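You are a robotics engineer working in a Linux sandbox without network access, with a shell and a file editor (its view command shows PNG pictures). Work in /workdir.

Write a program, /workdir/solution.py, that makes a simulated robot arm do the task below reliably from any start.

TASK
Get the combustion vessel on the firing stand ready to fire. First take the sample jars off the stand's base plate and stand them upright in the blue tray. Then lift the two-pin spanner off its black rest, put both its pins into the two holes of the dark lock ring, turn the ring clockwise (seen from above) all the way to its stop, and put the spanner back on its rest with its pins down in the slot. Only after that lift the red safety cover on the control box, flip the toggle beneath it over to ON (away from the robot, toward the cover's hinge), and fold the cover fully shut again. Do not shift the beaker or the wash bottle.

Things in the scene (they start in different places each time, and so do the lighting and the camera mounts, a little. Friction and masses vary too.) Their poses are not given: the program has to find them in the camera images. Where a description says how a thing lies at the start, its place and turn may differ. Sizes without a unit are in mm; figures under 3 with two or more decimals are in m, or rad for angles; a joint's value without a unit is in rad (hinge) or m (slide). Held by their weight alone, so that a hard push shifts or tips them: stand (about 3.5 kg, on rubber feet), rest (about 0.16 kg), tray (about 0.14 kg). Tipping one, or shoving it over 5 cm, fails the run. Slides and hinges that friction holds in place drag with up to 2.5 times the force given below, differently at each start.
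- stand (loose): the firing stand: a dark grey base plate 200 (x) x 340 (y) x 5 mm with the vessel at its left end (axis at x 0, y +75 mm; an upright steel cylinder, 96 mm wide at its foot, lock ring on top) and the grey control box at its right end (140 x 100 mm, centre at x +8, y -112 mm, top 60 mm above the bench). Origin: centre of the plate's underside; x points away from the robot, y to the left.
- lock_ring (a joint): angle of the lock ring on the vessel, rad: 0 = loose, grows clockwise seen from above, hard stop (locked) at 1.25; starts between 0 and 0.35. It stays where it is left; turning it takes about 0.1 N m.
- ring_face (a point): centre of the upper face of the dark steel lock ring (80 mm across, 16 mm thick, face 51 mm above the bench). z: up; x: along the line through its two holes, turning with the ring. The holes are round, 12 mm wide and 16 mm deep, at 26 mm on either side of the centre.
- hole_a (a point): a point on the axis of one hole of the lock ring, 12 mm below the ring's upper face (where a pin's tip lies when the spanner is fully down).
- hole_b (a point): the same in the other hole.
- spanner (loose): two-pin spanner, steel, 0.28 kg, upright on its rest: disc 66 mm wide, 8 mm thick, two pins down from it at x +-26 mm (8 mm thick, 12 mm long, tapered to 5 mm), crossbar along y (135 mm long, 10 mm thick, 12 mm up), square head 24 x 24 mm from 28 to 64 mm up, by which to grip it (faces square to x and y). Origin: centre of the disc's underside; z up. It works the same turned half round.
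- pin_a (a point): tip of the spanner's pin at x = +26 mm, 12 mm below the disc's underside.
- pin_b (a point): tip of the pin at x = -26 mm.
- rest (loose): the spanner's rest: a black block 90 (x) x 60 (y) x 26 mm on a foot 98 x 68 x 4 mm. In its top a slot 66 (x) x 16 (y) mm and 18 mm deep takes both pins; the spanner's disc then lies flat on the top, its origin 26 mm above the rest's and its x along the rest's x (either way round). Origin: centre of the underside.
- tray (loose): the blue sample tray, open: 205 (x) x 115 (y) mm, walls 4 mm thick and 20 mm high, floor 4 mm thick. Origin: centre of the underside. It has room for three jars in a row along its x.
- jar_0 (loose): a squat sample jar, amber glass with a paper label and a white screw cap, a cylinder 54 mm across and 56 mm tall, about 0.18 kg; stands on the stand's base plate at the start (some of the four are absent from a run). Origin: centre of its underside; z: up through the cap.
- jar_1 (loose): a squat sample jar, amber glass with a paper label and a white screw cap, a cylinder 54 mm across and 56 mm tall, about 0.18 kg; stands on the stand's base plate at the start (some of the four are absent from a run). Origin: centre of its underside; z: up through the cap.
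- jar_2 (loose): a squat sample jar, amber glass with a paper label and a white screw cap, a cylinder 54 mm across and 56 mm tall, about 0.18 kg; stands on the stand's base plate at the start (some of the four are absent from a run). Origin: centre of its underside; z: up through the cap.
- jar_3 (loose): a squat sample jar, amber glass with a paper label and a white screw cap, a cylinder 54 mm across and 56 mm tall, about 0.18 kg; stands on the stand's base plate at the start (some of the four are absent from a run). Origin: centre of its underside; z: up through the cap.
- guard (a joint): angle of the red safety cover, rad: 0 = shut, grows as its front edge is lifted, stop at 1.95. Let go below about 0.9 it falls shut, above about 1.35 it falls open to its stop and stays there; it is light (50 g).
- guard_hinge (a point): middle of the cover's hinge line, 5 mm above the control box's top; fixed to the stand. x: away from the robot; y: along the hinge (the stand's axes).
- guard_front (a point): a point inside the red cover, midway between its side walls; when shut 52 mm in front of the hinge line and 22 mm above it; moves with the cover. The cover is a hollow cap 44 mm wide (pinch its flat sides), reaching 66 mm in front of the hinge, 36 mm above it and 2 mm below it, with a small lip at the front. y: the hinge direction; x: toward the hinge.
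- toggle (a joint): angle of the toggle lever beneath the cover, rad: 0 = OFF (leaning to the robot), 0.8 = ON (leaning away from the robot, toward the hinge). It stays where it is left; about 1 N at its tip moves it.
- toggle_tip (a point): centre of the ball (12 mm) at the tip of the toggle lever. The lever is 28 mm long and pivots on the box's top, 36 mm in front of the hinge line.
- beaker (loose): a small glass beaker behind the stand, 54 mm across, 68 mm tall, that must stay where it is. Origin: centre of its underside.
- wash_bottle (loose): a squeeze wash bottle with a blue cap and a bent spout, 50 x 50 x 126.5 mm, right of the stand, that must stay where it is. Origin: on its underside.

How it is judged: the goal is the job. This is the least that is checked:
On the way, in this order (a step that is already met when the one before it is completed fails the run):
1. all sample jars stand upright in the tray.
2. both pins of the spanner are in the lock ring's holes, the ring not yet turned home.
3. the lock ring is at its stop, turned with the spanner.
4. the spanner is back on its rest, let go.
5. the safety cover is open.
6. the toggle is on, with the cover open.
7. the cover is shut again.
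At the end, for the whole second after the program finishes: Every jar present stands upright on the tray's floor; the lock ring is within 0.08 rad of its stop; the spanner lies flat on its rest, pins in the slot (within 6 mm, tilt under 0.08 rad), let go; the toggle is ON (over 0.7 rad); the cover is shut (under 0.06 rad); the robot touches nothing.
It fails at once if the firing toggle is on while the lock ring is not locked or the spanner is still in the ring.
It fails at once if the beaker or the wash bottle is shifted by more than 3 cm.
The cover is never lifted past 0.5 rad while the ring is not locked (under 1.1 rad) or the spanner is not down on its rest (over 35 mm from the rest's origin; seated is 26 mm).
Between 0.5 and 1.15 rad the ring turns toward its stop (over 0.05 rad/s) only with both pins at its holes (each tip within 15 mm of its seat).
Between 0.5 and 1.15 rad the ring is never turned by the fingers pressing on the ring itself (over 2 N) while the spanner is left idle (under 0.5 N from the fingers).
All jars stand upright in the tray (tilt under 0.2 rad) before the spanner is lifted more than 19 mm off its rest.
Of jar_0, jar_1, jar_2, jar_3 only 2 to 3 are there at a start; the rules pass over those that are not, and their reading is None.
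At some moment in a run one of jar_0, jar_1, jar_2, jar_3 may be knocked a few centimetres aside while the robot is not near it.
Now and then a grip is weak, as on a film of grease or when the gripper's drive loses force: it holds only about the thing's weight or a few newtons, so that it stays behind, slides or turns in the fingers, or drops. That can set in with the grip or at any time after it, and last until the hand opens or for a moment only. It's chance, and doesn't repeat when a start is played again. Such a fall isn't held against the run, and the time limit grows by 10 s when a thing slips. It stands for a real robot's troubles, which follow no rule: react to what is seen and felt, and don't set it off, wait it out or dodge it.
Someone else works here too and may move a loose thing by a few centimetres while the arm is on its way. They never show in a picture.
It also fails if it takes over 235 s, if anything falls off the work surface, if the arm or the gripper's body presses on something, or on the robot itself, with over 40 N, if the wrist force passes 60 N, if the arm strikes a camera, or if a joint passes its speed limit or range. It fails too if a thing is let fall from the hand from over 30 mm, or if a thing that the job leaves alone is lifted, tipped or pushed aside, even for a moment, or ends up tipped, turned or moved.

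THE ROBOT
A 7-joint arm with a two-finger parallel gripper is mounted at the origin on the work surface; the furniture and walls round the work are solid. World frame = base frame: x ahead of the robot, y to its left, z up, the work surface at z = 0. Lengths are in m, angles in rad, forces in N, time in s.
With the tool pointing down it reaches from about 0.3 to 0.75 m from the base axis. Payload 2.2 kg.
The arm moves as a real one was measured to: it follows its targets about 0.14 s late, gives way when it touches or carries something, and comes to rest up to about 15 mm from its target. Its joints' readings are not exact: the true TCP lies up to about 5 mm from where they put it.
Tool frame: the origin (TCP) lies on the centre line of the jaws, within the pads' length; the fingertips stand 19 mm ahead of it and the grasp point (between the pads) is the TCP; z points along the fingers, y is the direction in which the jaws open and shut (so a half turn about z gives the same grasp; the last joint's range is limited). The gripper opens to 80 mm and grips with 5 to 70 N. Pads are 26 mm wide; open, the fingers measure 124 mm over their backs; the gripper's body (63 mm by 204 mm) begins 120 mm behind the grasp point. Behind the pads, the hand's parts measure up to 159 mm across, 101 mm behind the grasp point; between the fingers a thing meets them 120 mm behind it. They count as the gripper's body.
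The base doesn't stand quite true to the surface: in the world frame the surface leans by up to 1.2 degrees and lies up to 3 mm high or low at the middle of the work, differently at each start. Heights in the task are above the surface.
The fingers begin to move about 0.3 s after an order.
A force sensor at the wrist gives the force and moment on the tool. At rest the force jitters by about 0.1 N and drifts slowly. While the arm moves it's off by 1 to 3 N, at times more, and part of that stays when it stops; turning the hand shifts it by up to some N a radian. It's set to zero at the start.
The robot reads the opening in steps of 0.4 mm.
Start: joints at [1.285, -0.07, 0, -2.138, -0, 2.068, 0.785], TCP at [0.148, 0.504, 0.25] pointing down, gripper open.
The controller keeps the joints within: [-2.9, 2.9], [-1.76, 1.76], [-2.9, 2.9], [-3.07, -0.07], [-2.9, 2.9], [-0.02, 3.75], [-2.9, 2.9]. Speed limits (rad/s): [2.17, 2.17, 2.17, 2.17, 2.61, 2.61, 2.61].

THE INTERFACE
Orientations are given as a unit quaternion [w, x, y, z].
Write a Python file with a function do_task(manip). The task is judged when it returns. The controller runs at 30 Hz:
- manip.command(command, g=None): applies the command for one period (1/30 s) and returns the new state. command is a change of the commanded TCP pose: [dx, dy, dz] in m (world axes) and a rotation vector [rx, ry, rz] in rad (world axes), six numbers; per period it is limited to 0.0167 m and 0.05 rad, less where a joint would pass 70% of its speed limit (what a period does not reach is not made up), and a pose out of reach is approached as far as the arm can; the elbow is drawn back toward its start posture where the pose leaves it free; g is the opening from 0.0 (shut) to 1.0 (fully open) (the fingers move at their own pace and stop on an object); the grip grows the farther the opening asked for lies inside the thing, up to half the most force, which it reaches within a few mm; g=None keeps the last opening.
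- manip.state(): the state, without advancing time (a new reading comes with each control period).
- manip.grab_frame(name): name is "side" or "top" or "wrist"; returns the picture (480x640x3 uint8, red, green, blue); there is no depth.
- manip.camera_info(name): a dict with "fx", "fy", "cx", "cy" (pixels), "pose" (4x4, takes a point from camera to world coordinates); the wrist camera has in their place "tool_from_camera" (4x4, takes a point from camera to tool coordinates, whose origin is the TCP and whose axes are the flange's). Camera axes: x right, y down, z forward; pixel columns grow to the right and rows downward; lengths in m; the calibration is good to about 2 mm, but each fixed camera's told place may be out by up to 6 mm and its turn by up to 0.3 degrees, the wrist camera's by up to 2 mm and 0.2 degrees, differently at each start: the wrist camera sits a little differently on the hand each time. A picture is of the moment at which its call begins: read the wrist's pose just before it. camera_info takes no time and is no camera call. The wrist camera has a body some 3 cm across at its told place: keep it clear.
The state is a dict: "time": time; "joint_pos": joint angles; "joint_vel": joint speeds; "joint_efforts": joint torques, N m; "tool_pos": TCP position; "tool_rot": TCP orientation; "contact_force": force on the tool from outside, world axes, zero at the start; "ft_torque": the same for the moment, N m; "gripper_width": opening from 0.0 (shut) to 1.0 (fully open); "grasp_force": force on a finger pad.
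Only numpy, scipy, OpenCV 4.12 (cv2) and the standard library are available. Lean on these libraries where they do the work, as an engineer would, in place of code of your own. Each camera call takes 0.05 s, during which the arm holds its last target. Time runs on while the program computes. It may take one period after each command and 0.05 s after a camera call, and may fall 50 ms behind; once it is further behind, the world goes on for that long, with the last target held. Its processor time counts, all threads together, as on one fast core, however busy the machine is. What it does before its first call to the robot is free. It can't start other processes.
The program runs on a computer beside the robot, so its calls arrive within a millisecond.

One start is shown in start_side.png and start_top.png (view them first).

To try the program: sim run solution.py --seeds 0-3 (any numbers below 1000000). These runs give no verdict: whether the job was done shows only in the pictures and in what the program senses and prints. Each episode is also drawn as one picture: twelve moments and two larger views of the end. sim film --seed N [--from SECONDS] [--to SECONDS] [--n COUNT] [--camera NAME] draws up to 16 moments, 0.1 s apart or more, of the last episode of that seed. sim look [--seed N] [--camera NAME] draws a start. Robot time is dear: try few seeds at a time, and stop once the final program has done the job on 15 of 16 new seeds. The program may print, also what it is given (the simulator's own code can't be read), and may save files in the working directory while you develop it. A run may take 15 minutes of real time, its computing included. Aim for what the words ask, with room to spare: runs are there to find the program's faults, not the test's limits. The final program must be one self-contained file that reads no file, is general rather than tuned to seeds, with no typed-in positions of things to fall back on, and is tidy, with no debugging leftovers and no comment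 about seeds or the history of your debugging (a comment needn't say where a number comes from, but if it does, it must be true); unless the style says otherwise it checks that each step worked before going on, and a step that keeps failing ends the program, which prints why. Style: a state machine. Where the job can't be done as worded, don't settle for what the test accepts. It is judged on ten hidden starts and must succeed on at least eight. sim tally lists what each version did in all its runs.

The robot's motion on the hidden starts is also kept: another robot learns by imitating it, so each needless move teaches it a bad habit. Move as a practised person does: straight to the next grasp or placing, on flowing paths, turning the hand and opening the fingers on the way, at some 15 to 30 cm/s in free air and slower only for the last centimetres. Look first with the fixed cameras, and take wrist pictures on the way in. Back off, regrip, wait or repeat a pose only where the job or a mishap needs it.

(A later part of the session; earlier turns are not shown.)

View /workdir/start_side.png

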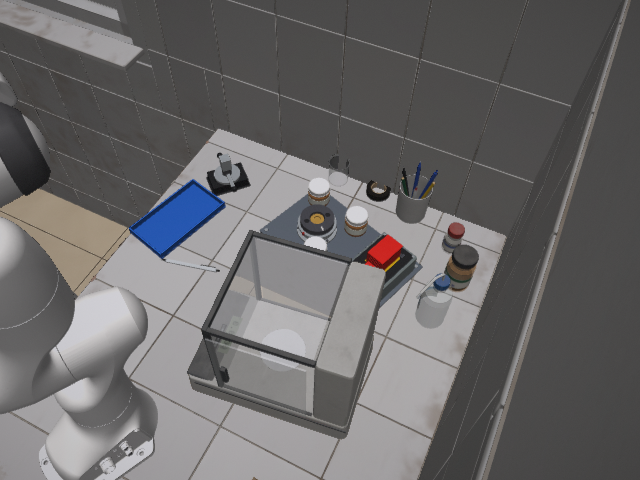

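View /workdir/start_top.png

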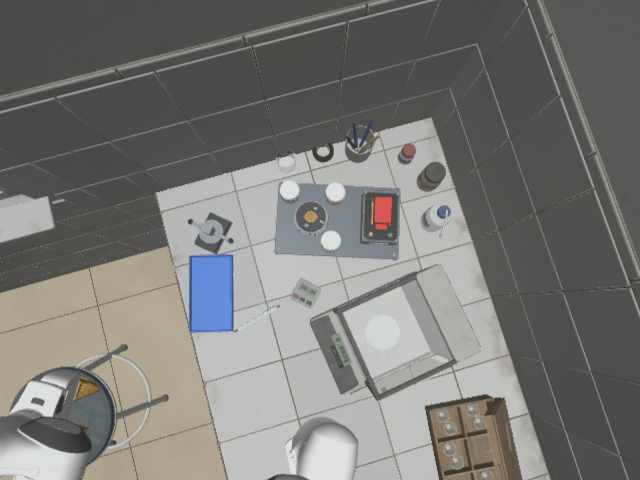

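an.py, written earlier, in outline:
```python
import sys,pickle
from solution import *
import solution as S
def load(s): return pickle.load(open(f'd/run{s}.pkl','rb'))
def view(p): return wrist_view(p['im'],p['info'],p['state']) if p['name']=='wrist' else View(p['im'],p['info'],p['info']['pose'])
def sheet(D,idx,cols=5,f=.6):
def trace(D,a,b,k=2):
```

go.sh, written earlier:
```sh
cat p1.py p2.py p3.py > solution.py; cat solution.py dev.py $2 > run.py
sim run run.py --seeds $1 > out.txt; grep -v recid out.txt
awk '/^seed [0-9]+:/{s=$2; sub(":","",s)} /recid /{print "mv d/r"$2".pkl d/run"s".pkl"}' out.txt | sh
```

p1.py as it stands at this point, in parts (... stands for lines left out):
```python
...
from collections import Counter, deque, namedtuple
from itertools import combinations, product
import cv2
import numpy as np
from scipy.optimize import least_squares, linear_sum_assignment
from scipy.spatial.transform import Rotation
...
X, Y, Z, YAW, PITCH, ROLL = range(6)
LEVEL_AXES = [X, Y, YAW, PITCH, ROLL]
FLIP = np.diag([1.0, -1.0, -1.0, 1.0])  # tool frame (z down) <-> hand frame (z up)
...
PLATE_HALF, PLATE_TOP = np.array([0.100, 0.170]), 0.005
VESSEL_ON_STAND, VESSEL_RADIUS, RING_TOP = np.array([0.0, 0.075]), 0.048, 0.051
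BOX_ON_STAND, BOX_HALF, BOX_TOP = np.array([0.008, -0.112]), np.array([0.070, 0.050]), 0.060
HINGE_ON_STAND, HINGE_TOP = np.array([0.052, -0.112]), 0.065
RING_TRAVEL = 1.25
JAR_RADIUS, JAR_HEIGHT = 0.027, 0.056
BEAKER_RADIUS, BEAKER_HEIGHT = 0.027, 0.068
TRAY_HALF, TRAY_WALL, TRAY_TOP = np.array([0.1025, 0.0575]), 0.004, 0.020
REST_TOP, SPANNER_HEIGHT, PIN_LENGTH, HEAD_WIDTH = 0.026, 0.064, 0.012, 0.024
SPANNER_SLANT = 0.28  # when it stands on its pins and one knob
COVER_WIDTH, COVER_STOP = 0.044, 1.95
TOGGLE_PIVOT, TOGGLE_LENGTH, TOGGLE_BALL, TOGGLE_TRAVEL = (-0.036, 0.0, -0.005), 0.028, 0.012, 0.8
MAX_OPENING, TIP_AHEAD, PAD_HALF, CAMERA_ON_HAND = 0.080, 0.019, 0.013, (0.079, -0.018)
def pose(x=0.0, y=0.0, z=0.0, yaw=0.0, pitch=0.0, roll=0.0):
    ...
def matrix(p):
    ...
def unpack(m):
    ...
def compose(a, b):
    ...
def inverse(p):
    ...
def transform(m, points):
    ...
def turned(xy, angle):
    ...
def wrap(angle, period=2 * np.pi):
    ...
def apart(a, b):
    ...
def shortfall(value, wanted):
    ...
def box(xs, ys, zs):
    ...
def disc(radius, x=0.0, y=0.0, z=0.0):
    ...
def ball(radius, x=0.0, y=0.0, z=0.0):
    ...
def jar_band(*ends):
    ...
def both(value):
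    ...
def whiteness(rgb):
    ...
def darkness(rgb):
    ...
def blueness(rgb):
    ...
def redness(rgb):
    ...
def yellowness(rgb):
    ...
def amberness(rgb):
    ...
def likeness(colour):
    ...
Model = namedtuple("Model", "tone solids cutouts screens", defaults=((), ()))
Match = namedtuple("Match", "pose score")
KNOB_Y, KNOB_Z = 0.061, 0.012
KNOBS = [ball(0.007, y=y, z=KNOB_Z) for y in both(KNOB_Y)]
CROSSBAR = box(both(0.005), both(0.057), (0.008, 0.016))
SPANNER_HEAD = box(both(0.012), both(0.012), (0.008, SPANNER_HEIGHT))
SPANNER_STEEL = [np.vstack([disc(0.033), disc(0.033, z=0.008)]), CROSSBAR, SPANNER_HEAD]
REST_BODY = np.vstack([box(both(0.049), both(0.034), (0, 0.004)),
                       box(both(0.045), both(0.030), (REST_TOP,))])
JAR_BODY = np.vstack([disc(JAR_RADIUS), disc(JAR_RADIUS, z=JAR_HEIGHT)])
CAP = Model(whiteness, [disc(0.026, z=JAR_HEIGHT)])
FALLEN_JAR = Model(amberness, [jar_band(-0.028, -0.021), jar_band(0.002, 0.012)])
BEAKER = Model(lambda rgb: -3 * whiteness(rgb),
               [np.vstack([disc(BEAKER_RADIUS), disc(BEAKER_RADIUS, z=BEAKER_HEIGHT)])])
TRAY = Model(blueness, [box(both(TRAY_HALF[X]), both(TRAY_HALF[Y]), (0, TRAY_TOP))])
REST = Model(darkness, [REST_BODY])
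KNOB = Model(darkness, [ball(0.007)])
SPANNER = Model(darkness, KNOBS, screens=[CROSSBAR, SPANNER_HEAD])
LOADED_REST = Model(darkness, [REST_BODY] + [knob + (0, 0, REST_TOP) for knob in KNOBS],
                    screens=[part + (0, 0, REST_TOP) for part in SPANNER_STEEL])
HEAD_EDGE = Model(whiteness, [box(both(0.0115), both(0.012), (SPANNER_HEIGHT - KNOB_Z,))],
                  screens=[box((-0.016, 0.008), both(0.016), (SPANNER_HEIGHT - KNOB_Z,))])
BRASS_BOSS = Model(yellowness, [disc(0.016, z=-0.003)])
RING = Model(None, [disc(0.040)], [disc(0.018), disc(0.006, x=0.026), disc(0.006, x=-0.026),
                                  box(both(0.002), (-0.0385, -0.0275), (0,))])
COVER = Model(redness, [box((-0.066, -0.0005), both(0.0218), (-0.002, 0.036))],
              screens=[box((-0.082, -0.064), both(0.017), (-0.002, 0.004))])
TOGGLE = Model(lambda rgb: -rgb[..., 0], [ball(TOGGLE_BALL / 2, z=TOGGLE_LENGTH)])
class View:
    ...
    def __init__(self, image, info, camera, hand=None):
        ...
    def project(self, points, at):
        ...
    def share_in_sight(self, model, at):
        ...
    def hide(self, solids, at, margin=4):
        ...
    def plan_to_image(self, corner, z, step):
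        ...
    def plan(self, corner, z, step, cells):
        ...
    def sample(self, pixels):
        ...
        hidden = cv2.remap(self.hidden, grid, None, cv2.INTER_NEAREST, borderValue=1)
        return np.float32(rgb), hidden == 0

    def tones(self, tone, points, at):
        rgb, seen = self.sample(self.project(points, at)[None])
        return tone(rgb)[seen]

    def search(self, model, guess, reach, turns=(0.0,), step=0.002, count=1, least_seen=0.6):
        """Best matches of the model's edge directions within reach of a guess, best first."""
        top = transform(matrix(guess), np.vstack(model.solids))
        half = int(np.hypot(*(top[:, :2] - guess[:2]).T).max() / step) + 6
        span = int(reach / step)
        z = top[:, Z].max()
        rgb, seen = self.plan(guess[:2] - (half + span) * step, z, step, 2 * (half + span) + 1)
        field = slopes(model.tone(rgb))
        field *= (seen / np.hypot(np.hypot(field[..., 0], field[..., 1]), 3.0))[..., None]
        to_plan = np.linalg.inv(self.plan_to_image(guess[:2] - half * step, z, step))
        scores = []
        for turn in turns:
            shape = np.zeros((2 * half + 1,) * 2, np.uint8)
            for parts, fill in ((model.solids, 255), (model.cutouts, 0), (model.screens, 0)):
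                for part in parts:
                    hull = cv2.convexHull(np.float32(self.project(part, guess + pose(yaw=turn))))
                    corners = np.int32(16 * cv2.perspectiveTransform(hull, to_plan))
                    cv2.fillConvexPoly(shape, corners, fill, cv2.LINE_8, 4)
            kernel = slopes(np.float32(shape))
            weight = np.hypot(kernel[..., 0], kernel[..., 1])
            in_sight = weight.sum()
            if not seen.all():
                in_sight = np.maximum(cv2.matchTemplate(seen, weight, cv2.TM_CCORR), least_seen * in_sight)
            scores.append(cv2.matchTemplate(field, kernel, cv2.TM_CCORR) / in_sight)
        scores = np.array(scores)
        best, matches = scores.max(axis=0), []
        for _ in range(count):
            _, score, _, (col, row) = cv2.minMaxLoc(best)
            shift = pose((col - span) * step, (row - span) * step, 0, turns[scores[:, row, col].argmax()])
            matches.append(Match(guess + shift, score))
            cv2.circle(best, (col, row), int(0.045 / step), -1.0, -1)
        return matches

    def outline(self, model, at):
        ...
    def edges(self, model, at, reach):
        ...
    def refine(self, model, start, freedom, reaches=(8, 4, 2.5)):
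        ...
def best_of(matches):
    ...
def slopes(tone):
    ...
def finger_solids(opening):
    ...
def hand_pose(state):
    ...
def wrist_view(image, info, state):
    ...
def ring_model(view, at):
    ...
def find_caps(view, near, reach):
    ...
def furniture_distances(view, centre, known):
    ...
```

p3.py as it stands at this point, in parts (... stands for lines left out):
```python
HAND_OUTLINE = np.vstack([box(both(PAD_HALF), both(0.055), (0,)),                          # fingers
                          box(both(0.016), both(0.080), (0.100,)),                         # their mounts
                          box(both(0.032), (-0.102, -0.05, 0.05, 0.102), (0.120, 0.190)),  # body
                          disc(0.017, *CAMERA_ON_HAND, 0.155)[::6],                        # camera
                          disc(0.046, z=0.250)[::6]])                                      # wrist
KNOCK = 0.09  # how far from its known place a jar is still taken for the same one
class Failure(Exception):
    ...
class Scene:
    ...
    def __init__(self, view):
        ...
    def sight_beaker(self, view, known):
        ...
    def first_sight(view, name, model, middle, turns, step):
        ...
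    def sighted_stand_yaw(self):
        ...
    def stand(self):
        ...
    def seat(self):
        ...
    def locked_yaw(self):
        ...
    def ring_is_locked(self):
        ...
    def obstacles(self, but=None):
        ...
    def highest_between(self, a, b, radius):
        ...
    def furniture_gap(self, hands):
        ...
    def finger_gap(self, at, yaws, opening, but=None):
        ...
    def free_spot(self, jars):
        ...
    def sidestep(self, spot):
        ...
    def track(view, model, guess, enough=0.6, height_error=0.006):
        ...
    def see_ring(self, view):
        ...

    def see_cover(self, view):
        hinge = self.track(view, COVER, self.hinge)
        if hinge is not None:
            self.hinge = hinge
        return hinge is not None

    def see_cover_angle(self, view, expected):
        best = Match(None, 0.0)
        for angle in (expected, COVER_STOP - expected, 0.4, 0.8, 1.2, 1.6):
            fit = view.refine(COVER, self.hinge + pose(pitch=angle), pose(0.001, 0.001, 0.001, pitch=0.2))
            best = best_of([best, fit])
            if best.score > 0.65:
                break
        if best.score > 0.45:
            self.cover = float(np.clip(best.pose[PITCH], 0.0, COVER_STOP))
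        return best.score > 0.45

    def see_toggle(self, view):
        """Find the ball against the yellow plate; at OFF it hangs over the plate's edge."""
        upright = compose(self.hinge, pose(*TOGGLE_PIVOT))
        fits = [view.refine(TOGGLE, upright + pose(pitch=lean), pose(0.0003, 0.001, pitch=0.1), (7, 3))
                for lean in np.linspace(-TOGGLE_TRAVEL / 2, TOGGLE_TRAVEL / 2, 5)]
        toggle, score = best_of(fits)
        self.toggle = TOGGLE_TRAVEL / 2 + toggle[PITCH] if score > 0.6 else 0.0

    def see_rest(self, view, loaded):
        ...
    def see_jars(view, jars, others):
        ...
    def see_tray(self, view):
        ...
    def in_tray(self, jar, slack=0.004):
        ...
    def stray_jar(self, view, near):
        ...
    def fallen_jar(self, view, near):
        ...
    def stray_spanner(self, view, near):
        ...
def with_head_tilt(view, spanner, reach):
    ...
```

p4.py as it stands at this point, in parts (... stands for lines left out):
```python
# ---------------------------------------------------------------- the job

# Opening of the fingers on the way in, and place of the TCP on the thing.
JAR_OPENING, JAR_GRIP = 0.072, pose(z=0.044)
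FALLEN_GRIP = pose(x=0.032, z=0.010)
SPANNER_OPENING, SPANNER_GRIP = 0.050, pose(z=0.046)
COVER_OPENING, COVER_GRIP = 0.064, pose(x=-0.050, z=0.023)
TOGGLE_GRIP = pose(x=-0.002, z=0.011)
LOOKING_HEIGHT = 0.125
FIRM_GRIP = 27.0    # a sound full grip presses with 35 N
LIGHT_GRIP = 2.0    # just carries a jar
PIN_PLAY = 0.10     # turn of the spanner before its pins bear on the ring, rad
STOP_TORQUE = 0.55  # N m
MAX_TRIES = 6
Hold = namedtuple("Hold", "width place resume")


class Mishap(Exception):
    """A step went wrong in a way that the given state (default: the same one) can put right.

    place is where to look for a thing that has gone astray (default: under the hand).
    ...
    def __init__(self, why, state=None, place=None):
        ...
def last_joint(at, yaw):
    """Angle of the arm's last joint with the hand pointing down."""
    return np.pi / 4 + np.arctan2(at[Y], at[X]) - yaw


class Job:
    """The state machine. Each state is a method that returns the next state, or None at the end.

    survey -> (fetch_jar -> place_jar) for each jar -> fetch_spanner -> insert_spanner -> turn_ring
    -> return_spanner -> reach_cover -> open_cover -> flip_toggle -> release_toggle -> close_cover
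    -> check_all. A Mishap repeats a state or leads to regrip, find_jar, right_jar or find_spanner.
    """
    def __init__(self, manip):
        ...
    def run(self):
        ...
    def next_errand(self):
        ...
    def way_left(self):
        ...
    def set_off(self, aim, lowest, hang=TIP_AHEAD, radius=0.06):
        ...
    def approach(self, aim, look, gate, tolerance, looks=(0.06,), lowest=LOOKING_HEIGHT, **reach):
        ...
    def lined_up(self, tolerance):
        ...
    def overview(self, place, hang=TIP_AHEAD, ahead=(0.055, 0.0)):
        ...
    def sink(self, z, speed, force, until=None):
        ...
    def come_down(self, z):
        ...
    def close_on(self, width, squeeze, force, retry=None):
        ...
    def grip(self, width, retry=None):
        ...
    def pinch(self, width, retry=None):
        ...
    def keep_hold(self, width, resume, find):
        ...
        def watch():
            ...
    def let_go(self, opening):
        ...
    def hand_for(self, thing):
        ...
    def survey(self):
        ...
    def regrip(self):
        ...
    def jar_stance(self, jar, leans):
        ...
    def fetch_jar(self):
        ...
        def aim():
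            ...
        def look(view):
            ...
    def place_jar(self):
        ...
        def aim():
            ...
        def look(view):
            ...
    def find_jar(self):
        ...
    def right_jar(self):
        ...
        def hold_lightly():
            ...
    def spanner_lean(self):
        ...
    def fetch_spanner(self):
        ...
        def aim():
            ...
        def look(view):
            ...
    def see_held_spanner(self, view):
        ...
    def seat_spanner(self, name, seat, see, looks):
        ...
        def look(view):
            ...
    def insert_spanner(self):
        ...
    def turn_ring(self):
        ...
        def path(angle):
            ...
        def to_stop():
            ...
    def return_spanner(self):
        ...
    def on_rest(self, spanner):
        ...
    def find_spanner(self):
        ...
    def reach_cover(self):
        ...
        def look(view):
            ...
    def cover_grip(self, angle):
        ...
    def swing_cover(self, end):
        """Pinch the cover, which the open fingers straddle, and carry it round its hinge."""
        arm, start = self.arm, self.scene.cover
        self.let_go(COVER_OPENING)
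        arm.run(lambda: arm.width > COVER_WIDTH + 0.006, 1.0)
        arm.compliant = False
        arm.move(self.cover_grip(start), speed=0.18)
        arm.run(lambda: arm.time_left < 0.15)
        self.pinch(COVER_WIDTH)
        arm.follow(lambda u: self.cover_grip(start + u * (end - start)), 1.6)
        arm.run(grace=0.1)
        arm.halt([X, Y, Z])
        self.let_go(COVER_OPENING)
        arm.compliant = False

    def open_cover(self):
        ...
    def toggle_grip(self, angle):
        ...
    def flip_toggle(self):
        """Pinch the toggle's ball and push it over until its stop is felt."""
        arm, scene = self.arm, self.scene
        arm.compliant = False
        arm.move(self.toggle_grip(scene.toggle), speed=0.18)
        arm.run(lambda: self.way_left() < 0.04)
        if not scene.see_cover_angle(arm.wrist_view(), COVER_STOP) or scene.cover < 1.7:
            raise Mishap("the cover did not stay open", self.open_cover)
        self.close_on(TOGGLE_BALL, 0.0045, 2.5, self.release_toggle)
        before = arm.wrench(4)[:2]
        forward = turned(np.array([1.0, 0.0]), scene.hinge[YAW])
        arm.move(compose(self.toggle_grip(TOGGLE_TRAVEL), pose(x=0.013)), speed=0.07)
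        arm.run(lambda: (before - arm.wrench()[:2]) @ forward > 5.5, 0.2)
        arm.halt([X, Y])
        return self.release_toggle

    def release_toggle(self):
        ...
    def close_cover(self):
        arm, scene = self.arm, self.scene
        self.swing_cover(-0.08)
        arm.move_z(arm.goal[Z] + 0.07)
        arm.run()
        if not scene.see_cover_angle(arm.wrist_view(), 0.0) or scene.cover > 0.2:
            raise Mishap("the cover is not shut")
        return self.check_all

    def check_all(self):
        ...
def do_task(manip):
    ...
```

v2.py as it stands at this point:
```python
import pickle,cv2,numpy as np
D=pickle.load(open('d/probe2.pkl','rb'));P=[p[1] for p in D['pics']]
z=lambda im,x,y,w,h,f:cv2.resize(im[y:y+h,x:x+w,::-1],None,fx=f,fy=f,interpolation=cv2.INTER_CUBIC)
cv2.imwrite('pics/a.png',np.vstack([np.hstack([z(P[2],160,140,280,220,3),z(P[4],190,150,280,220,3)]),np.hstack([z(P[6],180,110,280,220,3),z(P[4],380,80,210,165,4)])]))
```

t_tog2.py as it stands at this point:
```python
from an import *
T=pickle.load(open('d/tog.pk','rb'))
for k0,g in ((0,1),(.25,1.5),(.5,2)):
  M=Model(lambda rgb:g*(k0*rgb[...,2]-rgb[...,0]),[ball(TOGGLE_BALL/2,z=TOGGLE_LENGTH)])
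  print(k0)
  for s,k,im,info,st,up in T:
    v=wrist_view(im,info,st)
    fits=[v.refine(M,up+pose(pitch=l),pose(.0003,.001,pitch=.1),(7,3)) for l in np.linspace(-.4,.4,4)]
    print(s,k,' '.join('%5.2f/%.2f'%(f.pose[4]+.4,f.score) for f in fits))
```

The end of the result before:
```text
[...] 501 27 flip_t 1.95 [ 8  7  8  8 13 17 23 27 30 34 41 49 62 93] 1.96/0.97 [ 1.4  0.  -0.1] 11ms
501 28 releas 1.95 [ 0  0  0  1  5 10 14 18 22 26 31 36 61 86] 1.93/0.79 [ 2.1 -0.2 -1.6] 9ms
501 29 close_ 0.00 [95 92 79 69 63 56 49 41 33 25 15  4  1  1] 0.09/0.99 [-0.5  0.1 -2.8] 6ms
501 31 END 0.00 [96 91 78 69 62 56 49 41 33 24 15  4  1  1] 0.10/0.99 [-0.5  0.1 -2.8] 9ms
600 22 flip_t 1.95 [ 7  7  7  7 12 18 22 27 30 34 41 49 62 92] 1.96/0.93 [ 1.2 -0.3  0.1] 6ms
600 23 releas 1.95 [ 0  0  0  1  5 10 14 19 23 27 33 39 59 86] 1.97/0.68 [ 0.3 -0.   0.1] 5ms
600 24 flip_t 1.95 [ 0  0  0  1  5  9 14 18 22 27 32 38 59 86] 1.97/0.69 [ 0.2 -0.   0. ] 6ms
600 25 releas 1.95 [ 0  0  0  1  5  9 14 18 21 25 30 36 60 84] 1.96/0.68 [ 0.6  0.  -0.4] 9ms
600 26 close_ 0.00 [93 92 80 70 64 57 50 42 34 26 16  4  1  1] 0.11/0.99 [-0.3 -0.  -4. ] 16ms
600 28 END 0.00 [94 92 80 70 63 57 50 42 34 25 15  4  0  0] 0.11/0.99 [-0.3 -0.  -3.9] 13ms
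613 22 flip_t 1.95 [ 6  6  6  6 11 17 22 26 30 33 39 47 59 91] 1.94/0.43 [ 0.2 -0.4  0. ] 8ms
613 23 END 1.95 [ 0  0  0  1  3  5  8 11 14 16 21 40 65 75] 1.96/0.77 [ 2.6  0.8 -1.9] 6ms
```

```bash
cd /workdir && python3 - <<'E'
def sub(f,a,b):
    s=open(f).read(); assert s.count(a)==1,(f,a); open(f,'w').write(s.replace(a,b))
sub('p1.py','''    def search(self, model, guess, reach''','''    def overlaps(self, model, poses, level):
        """For each pose, how well the model's silhouette covers the patch whose tone is above level."""
        seen = self.hidden[::2, ::2] == 0
        shapes = np.zeros((len(poses), *seen.shape), np.uint8)
        for shape, at in zip(shapes, poses):
            cv2.fillConvexPoly(shape, cv2.convexHull(np.int32(self.project(model.solids[0], at) / 2)), 1)
        shapes = (shapes > 0) & seen
        patch = (model.tone(np.float32(self.image[::2, ::2])) > level) & shapes.any(axis=0)
        return (shapes & patch).sum(axis=(1, 2)) / np.maximum((shapes | patch).sum(axis=(1, 2)), 1)

    def search(self, model, guess, reach''')
s=open('p3.py').read()
a=s.index("    def see_cover_angle"); b=s.index("    def see_toggle")
s=s[:a]+'''    def see_cover_angle(self, view):
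        angles = np.linspace(0.0, COVER_STOP, 14)
        overlaps = view.overlaps(COVER, [self.hinge + pose(pitch=angle) for angle in angles], 80)
        if overlaps.max() > 0.5:
            self.cover = angles[overlaps.argmax()]
        return overlaps.max() > 0.5

'''+s[b:]
open('p3.py','w').write(s)
sub('p4.py','''        self.pinch(COVER_WIDTH)
''','''        self.pinch(COVER_WIDTH, self.find_cover)
''')
sub('p4.py','''        if not scene.see_cover_angle(arm.wrist_view(), COVER_STOP) or scene.cover < 1.7:
            raise Mishap("the cover did not stay open", self.open_cover)''','''        if not scene.see_cover_angle(arm.wrist_view()) or scene.cover < COVER_OPEN:
            raise Mishap("the cover did not stay open", self.find_cover)''')
sub('p4.py','''        self.swing_cover(-0.08)
        arm.move_z(arm.goal[Z] + 0.07)
        arm.run()
        if not scene.see_cover_angle(arm.wrist_view(), 0.0) or scene.cover > 0.2:
            raise Mishap("the cover is not shut")
        return self.check_all
''','''        if scene.cover > COVER_SHUT:
            self.swing_cover(-0.08)
        arm.move_z(self.cover_grip(0.0)[Z] + 0.07)
        arm.run()
        if not scene.see_cover_angle(arm.wrist_view()) or scene.cover > COVER_SHUT:
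            raise Mishap("the cover is not shut", self.find_cover)
        return self.check_all

    def find_cover(self):
        """Let the cover come to rest, see how it stands and carry on from there."""
        arm, scene = self.arm, self.scene
        self.let_go(COVER_OPENING)
        arm.compliant = False
        arm.run(grace=0.3)
        if not scene.see_cover_angle(arm.wrist_view()):
            scene.cover = 0.0
            raise Mishap("the cover is not to be seen from here", self.reach_cover)
        if self.toggle_on:
            return self.close_cover
        return self.open_cover if scene.cover < COVER_OPEN else self.flip_toggle
''')
sub('p4.py','''TOGGLE_GRIP = pose''','''TOGGLE_GRIP = pose''')
sub('p4.py','''MAX_TRIES = 6
''','''COVER_SHUT, COVER_OPEN = 0.2, 1.7  # limits of the cover's angle as a picture gives it
MAX_TRIES = 6
''')
sub('p4.py','''    -> check_all. A Mishap repeats a state or leads to regrip, find_jar, right_jar or find_spanner.
''','''    -> check_all. A Mishap repeats a state or leads to regrip, find_jar, right_jar, find_spanner
    or find_cover.
''')
E
grep -n "def run" -A16 p2.py; cat hr.py; cat p3.py
```

```text
151:    def run(self, until=None, grace=0.0):
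152-        """Run until the condition holds (True), or until grace s after the last stroke (False)."""
153-        end = self.clock + self.time_left + grace
154-        while not (until and until()):
155-            if self.clock >= end:
156-                return False
157-            self.tick()
158-        return True
159-
160-    def wrist_view(self):
161-        state = self.manip.state()
162-        return wrist_view(self.manip.grab_frame("wrist"), self.manip.camera_info("wrist"), state)
163-
164-    def top_view(self):
165-        info = self.manip.camera_info("top")
166-        return View(self.manip.grab_frame("top"), info, info["pose"])
_T={}
def HOOK(r,g):
    t=r.job.arm.time;n=r.name;_T.setdefault(n,t);d=t-_T[n]
    if n=='turn_ring' and .7<d<1.3: return 0.0225/.08
    if n=='open_cover' and 1.2<d<3.2: return .06/.08
    if n=='flip_toggle' and 1.4<d<2.6: return .02/.08
    if n=='close_cover' and 1.5<d<3.4: return .06/.08
    return g


# ---------------------------------------------------------------- what is where

HAND_OUTLINE = np.vstack([box(both(PAD_HALF), both(0.055), (0,)),                          # fingers
                          box(both(0.016), both(0.080), (0.100,)),                         # their mounts
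                          box(both(0.032), (-0.102, -0.05, 0.05, 0.102), (0.120, 0.190)),  # body
                          disc(0.017, *CAMERA_ON_HAND, 0.155)[::6],                        # camera
                          disc(0.046, z=0.250)[::6]])                                      # wrist
KNOCK = 0.09  # how far from its known place a jar is still taken for the same one


class Failure(Exception):
    """The job cannot go on."""


class Scene:
    """The latest known poses of the things, and how to update them from a picture."""

    def __init__(self, view):
        middle = pose(*view.aim_point)
        self.tray = self.first_sight(view, "tray", TRAY, middle, np.arange(-0.7, 0.71, 0.1), 0.004)
        self.rest = self.first_sight(view, "spanner", LOADED_REST, middle,
                                     np.arange(-0.9, 0.91, 0.15), 0.003)
        self.ring = self.first_sight(view, "vessel", BRASS_BOSS, middle + pose(z=RING_TOP), [0.0], 0.003)
        self.hinge = self.first_sight(view, "cover", COVER, middle + pose(z=HINGE_TOP),
                                      np.arange(-0.45, 0.46, 0.15), 0.004)
        self.spanner = self.seat
        self.stand_yaw = self.hinge[YAW] = self.sighted_stand_yaw()
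        self.ring[YAW] = self.locked_yaw + RING_TRAVEL
        self.ring_measured, self.best_ring_score = False, 0.0
        self.cover = self.toggle = 0.0
        plate = Obstacle(self.stand, PLATE_HALF, 0.0, PLATE_TOP)
        caps = view.search(CAP, self.stand + pose(z=PLATE_TOP), 0.18, count=6)
        self.waiting = [pose(*c.pose[:3]) for c in caps if c.score > 0.6 and plate.gap(c.pose[:2]) == 0]
        self.placed, self.beaker = [], None
        if not self.waiting:
            raise Failure("no sample jar is to be seen on the stand")
        known = [plate] + self.obstacles()
        self.map_corner, self.map_step, self.map = furniture_distances(view, self.stand, known)
        self.beaker = self.sight_beaker(view, known)

    def sight_beaker(self, view, known):
        """The glass shows only as a slightly darker outline, so all that is darker still is masked."""
        value = view.soft.max(axis=2)
        view.hidden = cv2.dilate(np.uint8(value < 0.6 * np.percentile(value, 90)), None)
        view.hide([box(both(PLATE_HALF[X]), both(PLATE_HALF[Y]), (0,))], self.stand, 2)
        matches = view.search(BEAKER, compose(self.stand, pose(*PLATE_HALF / 2)), 0.2, count=8)
        behind = [m for m in matches if compose(inverse(self.stand), m.pose)[X] > 0]
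        return best_of(m for m in behind if min(t.gap(m.pose[:2]) for t in known) > 0.02).pose

    @staticmethod
    def first_sight(view, name, model, middle, turns, step):
        match = view.search(model, middle, 0.36, turns, step)[0]
        if match.score < 0.42:
            raise Failure(f"the top camera does not show the {name}")
        return view.refine(model, match.pose, pose(0.01, 0.01, 0, 0.1 * (len(turns) > 1)), (3, 2)).pose

    def sighted_stand_yaw(self):
        seen, drawn = self.hinge - self.ring, HINGE_ON_STAND - VESSEL_ON_STAND
        return wrap(np.arctan2(seen[Y], seen[X]) - np.arctan2(drawn[Y], drawn[X]))

    @property
    def stand(self):
        xy = self.ring[:2] - turned(VESSEL_ON_STAND, self.stand_yaw)
        return pose(*xy, self.ring[Z] - RING_TOP, self.stand_yaw)

    @property
    def seat(self):
        """Pose of the spanner when it lies on its rest."""
        return self.rest + pose(z=REST_TOP)

    @property
    def locked_yaw(self):
        """At the ring's stop, the line through its holes lies along the stand."""
        return self.stand_yaw - np.pi / 2

    def ring_is_locked(self):
        self.stand_yaw = self.sighted_stand_yaw()
        return self.ring_measured and wrap(self.ring[YAW] - self.locked_yaw) < 0.05

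    def obstacles(self, but=None):
        stand, point = self.stand, np.zeros(2)
        things = [Obstacle(self.ring, point, VESSEL_RADIUS, 0.0),
                  Obstacle(compose(stand, pose(*BOX_ON_STAND)), BOX_HALF, 0.0, BOX_TOP),
                  Obstacle(compose(self.hinge, pose(x=-0.033)), (0.035, 0.022), 0.0, 0.036),
                  Obstacle(self.tray, TRAY_HALF, 0.0, TRAY_TOP),
                  Obstacle(self.rest, (0.049, 0.034), 0.0, REST_TOP)]
        if self.beaker is not None:
            things.append(Obstacle(self.beaker, point, BEAKER_RADIUS + 0.004, BEAKER_HEIGHT))
        if self.spanner is not None:
            things += [Obstacle(self.spanner, (0.0, 0.061), 0.007, 0.019),
                       Obstacle(self.spanner, point, 0.017, SPANNER_HEIGHT)]
        return things + [Obstacle(jar, point, JAR_RADIUS, JAR_HEIGHT)
                         for jar in self.waiting + self.placed if jar is not but]

    def highest_between(self, a, b, radius):
        """Height of the tallest thing within radius of the straight way from a to b."""
        way = np.linspace(a[:2], b[:2], 30)
        return max([t.at[Z] + t.top for t in self.obstacles() if t.gap(way).min() < radius], default=0.0)

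    def furniture_gap(self, hands):
        """Room left between the furniture and the hand, for each of an array of hand poses."""
        flat = hands.reshape(-1, 6)
        turns = Rotation.from_euler("ZYX", flat[:, 3:]).as_matrix()
        points = flat[:, None, :2] + HAND_OUTLINE @ turns[:, :2].transpose(0, 2, 1)
        cells = np.float32((points - self.map_corner) / self.map_step)
        gaps = cv2.remap(self.map, cells, None, cv2.INTER_LINEAR, borderMode=cv2.BORDER_REPLICATE)
        return gaps.min(axis=1).reshape(hands.shape[:-1])

    def finger_gap(self, at, yaws, opening, but=None):
        """Room left between the open fingers and the things that reach up to them, for each yaw."""
        outline = np.array([(x, side * (opening / 2 + back)) for x in (-PAD_HALF, 0, PAD_HALF)
                            for side in both(1) for back in (0.0, 0.016)])
        points = np.array([at[:2] + turned(outline, yaw) for yaw in yaws])
        tall = [t for t in self.obstacles(but) if t.at[Z] + t.top > at[Z] - TIP_AHEAD]
        return np.min([t.gap(points).min(axis=1) for t in tall], axis=0)

    def free_spot(self, jars):
        """Where in the tray (tray frame) to stand the next jar so that all the jars still fit.

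        The far end is left out where it would bring the hand too close to a wall.
        """
        turns = np.outer([0.0, 0.3, 0.6], pose(yaw=1))
        columns = [x for x in np.arange(0.064, -0.065, -0.008)
                   if x < 0.036 or self.furniture_gap(compose(self.tray, pose(x)) + turns).max() > 0.016]
        spots = np.array([(x, y) for x in columns for y in (0.0, -0.02, 0.02)])
        plans = spots[list(combinations(range(len(spots)), jars))].transpose(1, 0, 2)
        taken = [compose(inverse(self.tray), jar)[:2] for jar in self.placed]
        gaps = np.full(plans.shape[1], 0.006 if jars + len(taken) > 2 else 0.018)
        for a, b in [*combinations(plans, 2), *product(plans, taken)]:
            gaps = np.minimum(gaps, np.hypot(*(a - b).T) - 2 * JAR_RADIUS)
        best = np.argmax(gaps - (plans ** 2).sum(axis=0) @ (0.02, 4.0))
        return pose(*plans[0, best], TRAY_WALL)

    def sidestep(self, spot):
        """The least offset from a spot in the tray at which a jar comes down clear of the others."""
        steps = 0.002 * np.arange(-15, 16)
        offsets = box(steps, steps, (0,))[:, :2]
        cost = np.hypot(*offsets.T)
        for jar in self.placed:
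            cost += 10 * shortfall(np.hypot(*((spot - jar)[:2] + offsets).T), 2 * JAR_RADIUS + 0.004)
        return pose(*offsets[cost.argmin()])

    @staticmethod
    def track(view, model, guess, enough=0.6, height_error=0.006):
        """The thing's pose, at the guess or else within some cm of it; None if not clearly seen."""
        if view.share_in_sight(model, guess) < 0.05:
            return None
        freedom = pose(0.01, 0.01, height_error, 0.1)
        best = view.refine(model, guess, freedom)
        if best.score < 0.88:
            rough = view.search(model, guess, 0.07, np.arange(-0.3, 0.31, 0.15), 0.003)[0]
            moved = view.refine(model, rough.pose, freedom)
            if moved.score > best.score + 0.05:
                best = moved
        return best.pose if best.score > enough else None

    def see_ring(self, view):
        """Measure the ring; the rest of the stand and the jars on it move along with it."""
        in_full_view = view.share_in_sight(RING, self.ring) > 0.85  # else its height is not to be trusted
        freedom, reaches = pose(0.005, 0.005, 0.005 * in_full_view, 0.1), (6, 3, 2.5)
        match = Match(None, 0.0)
        if self.ring_measured:
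            match = view.refine(ring_model(view, self.ring), self.ring, freedom, reaches)
        boss = view.search(BRASS_BOSS, self.ring, 0.07)[0] if match.score < 0.85 else None
        if boss and boss.score > 0.5:
            model, turn = ring_model(view, boss.pose), 0.3 if self.ring_measured else 0.9
            rough = view.search(model, boss.pose, 0.006, np.arange(-turn, turn + 0.01, 0.1))[0]
            match = best_of([match, view.refine(model, rough.pose, freedom, reaches)])
        if match.score < 0.58:
            return False
        ring = match.pose
        if in_full_view and match.score > self.best_ring_score:
            self.best_ring_score = match.score
        elif in_full_view:  # keep the height from the sharper picture
            ring[Z], freedom[Z] = self.ring[Z], 0.0
            ring = view.refine(ring_model(view, ring), ring, freedom, reaches).pose
        before = self.stand
        if self.ring_measured:
            self.stand_yaw += ring[YAW] - self.ring[YAW]
        elif apart(ring, self.ring) < 0.018:
            misplaced = (ring - self.ring) * pose(1, 1)  # the top camera's error
            self.map_corner = self.map_corner + misplaced[:2]
            self.beaker = None if self.beaker is None else self.beaker + misplaced
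        self.ring, self.ring_measured = ring, True
        shift = compose(self.stand, inverse(before))
        self.hinge = compose(shift, self.hinge)
        for jar in self.waiting:
            jar[:3] = compose(shift, jar)[:3]
        return True

    def see_cover(self, view):
        hinge = self.track(view, COVER, self.hinge)
        if hinge is not None:
            self.hinge = hinge
        return hinge is not None

    def see_cover_angle(self, view):
        angles = np.linspace(0.0, COVER_STOP, 14)
        overlaps = view.overlaps(COVER, [self.hinge + pose(pitch=angle) for angle in angles], 80)
        if overlaps.max() > 0.5:
            self.cover = angles[overlaps.argmax()]
        return overlaps.max() > 0.5

    def see_toggle(self, view):
        """Find the ball against the yellow plate; at OFF it hangs over the plate's edge."""
        upright = compose(self.hinge, pose(*TOGGLE_PIVOT))
        fits = [view.refine(TOGGLE, upright + pose(pitch=lean), pose(0.0003, 0.001, pitch=0.1), (7, 3))
                for lean in np.linspace(-TOGGLE_TRAVEL / 2, TOGGLE_TRAVEL / 2, 5)]
        toggle, score = best_of(fits)
        self.toggle = TOGGLE_TRAVEL / 2 + toggle[PITCH] if score > 0.6 else 0.0

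    def see_rest(self, view, loaded):
        """Measure the rest; when it is empty, its height stays as found with the spanner on it."""
        if loaded:
            rest = self.track(view, LOADED_REST, self.rest)
        else:
            rest = self.track(view, REST, self.rest, enough=0.78, height_error=0.001)
        if rest is None:
            return False
        if loaded:
            self.rest = rest
            self.spanner = self.seat
        else:
            self.rest[LEVEL_AXES] = rest[LEVEL_AXES]
        return True

    @staticmethod
    def see_jars(view, jars, others):
        """Update the jars in place from their caps; returns those that were seen."""
        middle = np.mean(jars, axis=0) * pose(1, 1, 1)
        reach = np.abs(np.array(jars)[:, :2] - middle[:2]).max() + KNOCK
        caps = [cap.pose for cap in find_caps(view, middle, reach)]
        if not caps:
            return []
        distances = np.array([[min(apart(jar, cap), KNOCK) for cap in caps] for jar in jars + others])
        seen = []
        for i, j in zip(*linear_sum_assignment(distances ** 2)):
            if i < len(jars) and distances[i, j] < KNOCK:
                jars[i][:2] = caps[j][:2]
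                seen.append(jars[i])
        return seen

    def see_tray(self, view):
        tray = self.track(view, TRAY, self.tray)
        if tray is None:
            return False
        for jar in self.placed:
            jar[:3] = compose(tray, compose(inverse(self.tray), jar))[:3]
        self.tray = tray
        return True

    def in_tray(self, jar, slack=0.004):
        local = compose(inverse(self.tray), jar)
        room = TRAY_HALF - TRAY_WALL - JAR_RADIUS + slack
        return (np.abs(local[:2]) < room).all() and abs(local[Z] - TRAY_WALL) < 0.012

    def stray_jar(self, view, near):
        """An upright jar that is none of the known ones, on the bench or on top of something."""
        known = self.waiting + self.placed + [self.rest]
        caps = [cap for level in (PLATE_TOP, RING_TOP + 0.004)
                for cap in find_caps(view, pose(*near[:2], self.stand[Z] + level), 0.13)]
        return best_of(c for c in caps if min(apart(c.pose, thing) for thing in known) > 0.04).pose

    def fallen_jar(self, view, near):
        """A jar on its side, told by its amber bands; seen from straight above, the wider is at the cap."""
        guess = pose(*near[:2], self.stand[Z] + JAR_RADIUS + 0.003)
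        bands = view.search(FALLEN_JAR, guess, 0.13, np.arange(-np.pi, np.pi, 0.2), 0.003)[0]
        if bands.score < 0.62:
            return None
        ways = bands.pose, compose(bands.pose, pose(x=-0.0175, yaw=np.pi))
        return best_of(view.refine(FALLEN_JAR, way, pose(0.005, 0.005, 0, 0.1), (6, 3)) for way in ways).pose

    def stray_spanner(self, view, near):
        """The spanner, upright or leaning near a place, told by a pair of black knobs."""
        spots = view.search(KNOB, pose(*near[:2], self.stand[Z] + 0.035), 0.17, step=0.001, count=8)
        knobs = [view.refine(KNOB, spot.pose, pose(0.02, 0.02, 0.1), (4, 3, 2)).pose for spot in spots]
        fits = []
        for a, b in combinations(knobs, 2):
            bar = (b - a)[:3]
            if abs(np.linalg.norm(bar) - 2 * KNOB_Y) < 0.02:
                slant = np.sign(bar[Z]) * SPANNER_SLANT * (abs(bar[Z]) > KNOB_Y * SPANNER_SLANT)
                middle = (a + b) / 2 + pose(yaw=np.arctan2(-bar[X], bar[Y]), roll=slant)
                fits.append(view.refine(SPANNER, compose(middle, pose(z=-KNOB_Z)),
                                        pose(0.02, 0.02, 0.05, 0.1), (8, 5, 3, 2.5)))
        spanner, score = best_of(fit for fit in fits if view.share_in_sight(SPANNER, fit.pose) > 0.7)
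        if score < 0.93:
            return None
        awkward = abs(wrap(spanner[YAW] - np.arctan2(near[Y], near[X]))) > np.pi / 2
        return compose(spanner, pose(yaw=np.pi * awkward))


def with_head_tilt(view, spanner, reach):
    """Turn a spanner, fitted by its knobs, about its crossbar until its head fits too."""
    axis = view.refine(HEAD_EDGE, compose(spanner, pose(z=KNOB_Z)), pose(pitch=0.1), (reach, 3)).pose
    return compose(axis, pose(z=-KNOB_Z))
```

```bash
cd /workdir && cat > hr.py <<'E'
_T={}
def HOOK(r,g):
    t=r.job.arm.time;n=r.name;_T.setdefault(n,t);d=t-_T[n]
    if n=='open_cover' and 1.6<d<3.4: return .06/.08
    if n=='close_cover' and d<2.0: return .06/.08
    return g
E
sh go.sh 613 hr.py; python3 an.py 613 | grep -E "cover|toggle|TOGGLE"
```

```text
seed 613: ran (50.44 s, 0.42 s of it while the program computed)
  peaks (forces smoothed over 0.04 s; joint_speed as a share of its limit): {'wrist_N': 6.21, 'joint_speed': 0.51}
  printed:
    35.2 s, flip_toggle: the cover did not stay open
    44.2 s, close_cover: the fingers are caught on something
    48.8 s: ready to fire
    end 48.9
seed 613 drawn, picture: /workdir/pics/film_124_613.png
1 run
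28.29 reach_cover
30.98 open_cover
34.77 flip_toggle
35.29 find_cover
35.64 open_cover
38.98 flip_toggle
41.42 release_toggle
42.11 close_cover
44.17 find_cover
45.02 close_cover
25 42.1 TOGGLE [ 605.9  -86.5   57.2  198.  -400.     0. ] 0.00
25 42.1 TOGGLE [ 605.9  -86.5   57.2  198.  -200.     0. ] 0.00
25 42.1 TOGGLE [605.9 -86.5  57.2 198.    0.    0. ] 0.00
25 42.1 TOGGLE [605.9 -86.5  57.2 198.  200.    0. ] 0.00
25 42.1 TOGGLE [606.  -86.3  57.2 198.  477.5   0. ] 0.62
```

```bash
cd /workdir && cp d/tog.pk d/tog_old.pk && python3 - <<'E'
from an import *
D=load(613);P=D['pics'];p=P[25];up=p['fits'][0][1]*pose(1,1,1,1)
T=pickle.load(open('d/tog_old.pk','rb'));T+= [(613,'on',p['im'],p['info'],p['state'],up),(613,'off',P[24]['im'],P[24]['info'],P[24]['state'],up)]
pickle.dump(T,open('d/tog.pk','wb'))
v=view(p);po=p['fits'][-1][1];im=cv2.resize(p['im'][:,:,::-1],None,fx=5,fy=5)
pts,n,seen,found=v.edges(TOGGLE,po,3);px=v.project(pts,po);print(found.round(1))
for a in px: cv2.circle(im,tuple(np.int32(a*5+2.5)),2,(0,0,255),-1)
c=np.int32(px.mean(0)*5);cv2.imwrite('pics/a.png',im[c[1]-250:c[1]+250,c[0]-250:c[0]+250])
for fr,re in ((pose(.0003,.001,pitch=.1),(7,3)),(pose(.0003,.003,pitch=.15),(8,4,2.5)),(pose(.0003,.002,pitch=.1),(7,4,2.5))):
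  print(fr)
  for s,k,im,info,st,up in T:
    v=wrist_view(im,info,st)
    f=best_of([v.refine(TOGGLE,up+pose(pitch=l),fr,re) for l in np.linspace(-.4,.4,5)])
    print(s,k,'%5.2f/%.2f'%(f.pose[4]+.4,f.score),end=' | ')
  print()
E
```

View /workdir/pics/a.png

```text
[ 2.3  nan  0.8  0.8  0.8  0.6  0.4  0.2 -0.2 -0.6  nan  nan  nan -0.9 -0.8  0.9  0.2 -0.4 -0.2  0.   0.1  0.4  0.8  0.8]
[0.0003 0.001  0.     0.     0.1    0.    ]
11 on  0.83/0.96 | 11 off -0.02/0.50 | 12 on  0.81/1.00 | 12 off -0.01/0.42 | 13 on  0.85/0.96 | 13 off  0.05/0.46 | 5 on  0.85/0.92 | 5 off  0.06/0.69 | 501 on  0.85/0.96 | 501 off  0.06/0.46 | 6 on  0.80/0.96 | 6 off -0.05/0.50 | 600 on  0.88/0.88 | 600 off  0.80/0.42 | 600 on  0.88/0.79 | 600 on  0.88/0.88 | 600 on  0.88/0.88 | 7 on  0.83/0.92 | 7 off  0.03/0.46 | 8 on  0.85/0.92 | 8 off  0.01/0.61 | 9 on  0.81/0.96 | 9 off -0.06/0.55 | 613 on  0.88/0.62 | 613 off  0.78/0.46 | 
[0.0003 0.003  0.     0.     0.15   0.    ]
11 on  0.83/1.00 | 11 off -0.00/0.56 | 12 on  0.81/1.00 | 12 off  0.71/0.46 | 13 on  0.85/0.96 | 13 off  0.73/0.50 | 5 on  0.85/0.92 | 5 off  0.06/0.62 | 501 on  0.85/0.96 | 501 off  0.06/0.45 | 6 on  0.80/0.96 | 6 off -0.06/0.55 | 600 on  0.88/0.88 | 600 off  0.80/0.42 | 600 on  0.88/0.83 | 600 on  0.88/0.92 | 600 on  0.88/0.88 | 7 on  0.83/0.96 | 7 off  0.02/0.50 | 8 on  0.85/0.96 | 8 off  0.02/0.61 | 9 on  0.80/0.96 | 9 off -0.07/0.60 | 613 on  0.89/0.75 | 613 off  0.78/0.46 | 
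[0.0003 0.002  0.     0.     0.1    0.    ]
11 on  0.83/1.00 | 11 off -0.02/0.56 | 12 on  0.81/1.00 | 12 off  0.72/0.46 | 13 on  0.85/0.96 | 13 off  0.73/0.50 | 5 on  0.85/0.92 | 5 off  0.05/0.62 | 501 on  0.85/0.96 | 501 off  0.75/0.46 | 6 on  0.80/0.92 | 6 off -0.06/0.55 | 600 on  0.88/0.88 | 600 off  0.80/0.42 | 600 on  0.88/0.83 | 600 on  0.88/0.92 | 600 on  0.88/0.88 | 7 on  0.83/1.00 | 7 off  0.02/0.50 | 8 on  0.85/0.92 | 8 off  0.01/0.61 | 9 on  0.80/0.96 | 9 off -0.07/0.60 | 613 on  0.89/0.75 | 613 off  0.78/0.46 |
```

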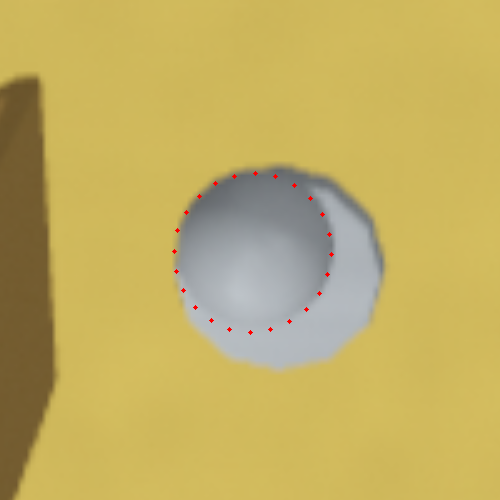

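```bash
cd /workdir && python3 - <<'E'
s=open('p3.py').read()
a=s.index("    def see_toggle"); b=s.index("    def see_rest")
s=s[:a]+'''    def see_toggle(self, view):
        """The lever is past the middle if it leaves the yellow plate bare there; then fit its ball."""
        upright = compose(self.hinge, pose(*TOGGLE_PIVOT))
        across = box((-0.002,), np.linspace(-0.004, 0.004, 5), (TOGGLE_LENGTH,))
        past = np.count_nonzero(view.tones(yellowness, across, upright) > 30) == len(across)
        leans = TOGGLE_TRAVEL / 2 * np.array((1.0, 0.6) if past else (-1.0, -0.5, 0.0))
        toggle, score = best_of(view.refine(TOGGLE, upright + pose(pitch=lean), pose(y=0.002, pitch=0.1))
                                for lean in leans)
        self.toggle = TOGGLE_TRAVEL / 2 + (toggle[PITCH] if score > 0.55 else leans[0])

'''+s[b:]
open('p3.py','w').write(s)
E
cat p1.py p2.py p3.py p4.py > solution.py; python3 - <<'E'
from an import *
T=pickle.load(open('d/tog.pk','rb'))
class Sc: pass
for s,k,im,info,st,up in T:
    r=[]
    for dx,dy in ((0,0),(.002,0),(-.002,0),(0,.002),(0,-.002)):
        o=Sc();o.hinge=compose(up,inverse(pose(*TOGGLE_PIVOT)))+pose(dx,dy);v=wrist_view(im,info,st);Scene.see_toggle(o,v);r.append(o.toggle)
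    print(s,k,np.round(r,2),v.tones(yellowness,box((-0.002,), np.linspace(-0.004, 0.004, 5), (TOGGLE_LENGTH,)),up))
E
```

```text
11 on [0.83 0.77 0.9  0.83 0.83] [60. 60. 60. 60. 60.]
11 off [-0.   -0.13  0.07 -0.03 -0.03] [ 0.  0.  0.  0. 60.]
12 on [0.81 0.74 0.88 0.81 0.81] [60. 60. 60. 60. 60.]
12 off [0. 0. 0. 0. 0.] [ 0.  0.  0.  0. 60.]
13 on [0.85 0.78 0.91 0.85 0.85] [60. 60. 60. 60. 60.]
13 off [0. 0. 0. 0. 0.] [ 0.  0.  0.  0. 60.]
5 on [0.85 0.79 0.92 0.85 0.85] [60. 60. 60. 60. 60.]
5 off [ 0.06 -0.06  0.16  0.06  0.06] [ 0.  0.  0.  0. 60.]
501 on [0.85 0.78 0.92 0.85 0.85] [60. 60. 60. 60. 60.]
501 off [0. 0. 0. 0. 0.] [ 0.  0.  0.  0. 60.]
6 on [0.8  0.73 0.86 0.8  0.8 ] [60. 60. 60. 60. 60.]
6 off [0. 0. 0. 0. 0.] [ 0.  0.  0.  0. 60.]
600 on [0.88 0.81 0.8  0.88 0.8 ] [60. 60. 60. 60. 60.]
600 off [0. 0. 0. 0. 0.] [ 4.  3.  1.  0. 60.]
600 on [0.88 0.81 0.8  0.88 0.8 ] [60. 60. 60. 60. 60.]
600 on [0.88 0.82 0.8  0.88 0.88] [60. 60. 60. 60. 60.]
600 on [0.88 0.81 0.8  0.88 0.8 ] [60. 60. 60. 60. 60.]
7 on [0.83 0.76 0.89 0.83 0.8 ] [60. 60. 60. 60. 60.]
7 off [0. 0. 0. 0. 0.] [ 0.  0.  0.  0. 60.]
8 on [0.85 0.78 0.8  0.85 0.8 ] [60. 60. 60. 60. 60.]
8 off [ 0.01 -0.11  0.12  0.01  0.01] [ 0.  0.  0.  0. 60.]
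9 on [0.81 0.74 0.87 0.81 0.81] [60. 60. 60. 60. 60.]
9 off [ 0.   -0.22  0.   -0.07  0.  ] [ 0.  0.  0.  0. 60.]
613 on [0.89 0.82 0.8  0.89 0.8 ] [60. 60. 60. 60. 60.]
613 off [0. 0. 0. 0. 0.] [ 0.  0.  0.  0. 60.]
```

```bash
cd /workdir && python3 - <<'E'
s=open('p3.py').read()
s=s.replace("self.toggle = TOGGLE_TRAVEL / 2 + (toggle[PITCH] if score > 0.55 else leans[0])","self.toggle = max(TOGGLE_TRAVEL / 2 + (toggle[PITCH] if score > 0.55 else leans[0]), 0.0)")
open('p3.py','w').write(s)
E
cat p1.py p2.py p3.py p4.py > solution.py; awk 'length>110' solution.py; md5sum solution.py; sim run solution.py --seeds 620-623 2>&1 | grep -v drawn
```

```text
aa644dab2c016d9a977391cf6be7731d  solution.py
seed 620: ran (42.19 s, 0.62 s of it while the program computed)
  peaks (forces smoothed over 0.04 s; joint_speed as a share of its limit): {'wrist_N': 8.4, 'joint_speed': 0.37}
  printed:
    40.8 s: ready to fire
seed 621: ran (42.98 s, 0.25 s of it while the program computed)
  peaks (forces smoothed over 0.04 s; joint_speed as a share of its limit): {'wrist_N': 8.65, 'joint_speed': 0.39}; upsets: ['tray was moved 33 mm at 1.5 s']
  printed:
    41.6 s: ready to fire
seed 622: ran (72.77 s, 0.42 s of it while the program computed)
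  peaks (forces smoothed over 0.04 s; joint_speed as a share of its limit): {'wrist_N': 7.61, 'joint_speed': 0.47}; upsets: ['jar_1 knocked at 47.6 s']
  printed:
    22.8 s, turn_ring: the ring's stop was not felt where it should be
    25.6 s, insert_spanner: the ring is not where it was
    30.1 s, turn_ring: the ring's stop was not felt where it should be
    32.9 s, insert_spanner: the ring is not where it was
    37.4 s, turn_ring: the ring's stop was not felt where it should be
    40.3 s, insert_spanner: the ring is not where it was
    45.0 s, insert_spanner: the pins did not go into the ring
    49.3 s, insert_spanner: the pins did not go into the ring
    71.4 s: ready to fire
seed 623: ran (45.93 s, 0.3 s of it while the program computed)
  peaks (forces smoothed over 0.04 s; joint_speed as a share of its limit): {'wrist_N': 10.31, 'joint_speed': 0.43}; upsets: ['tray was moved 19 mm at 1.7 s', 'jar_2 knocked at 28.0 s']
  printed:
    44.5 s: ready to fire
4 run
```

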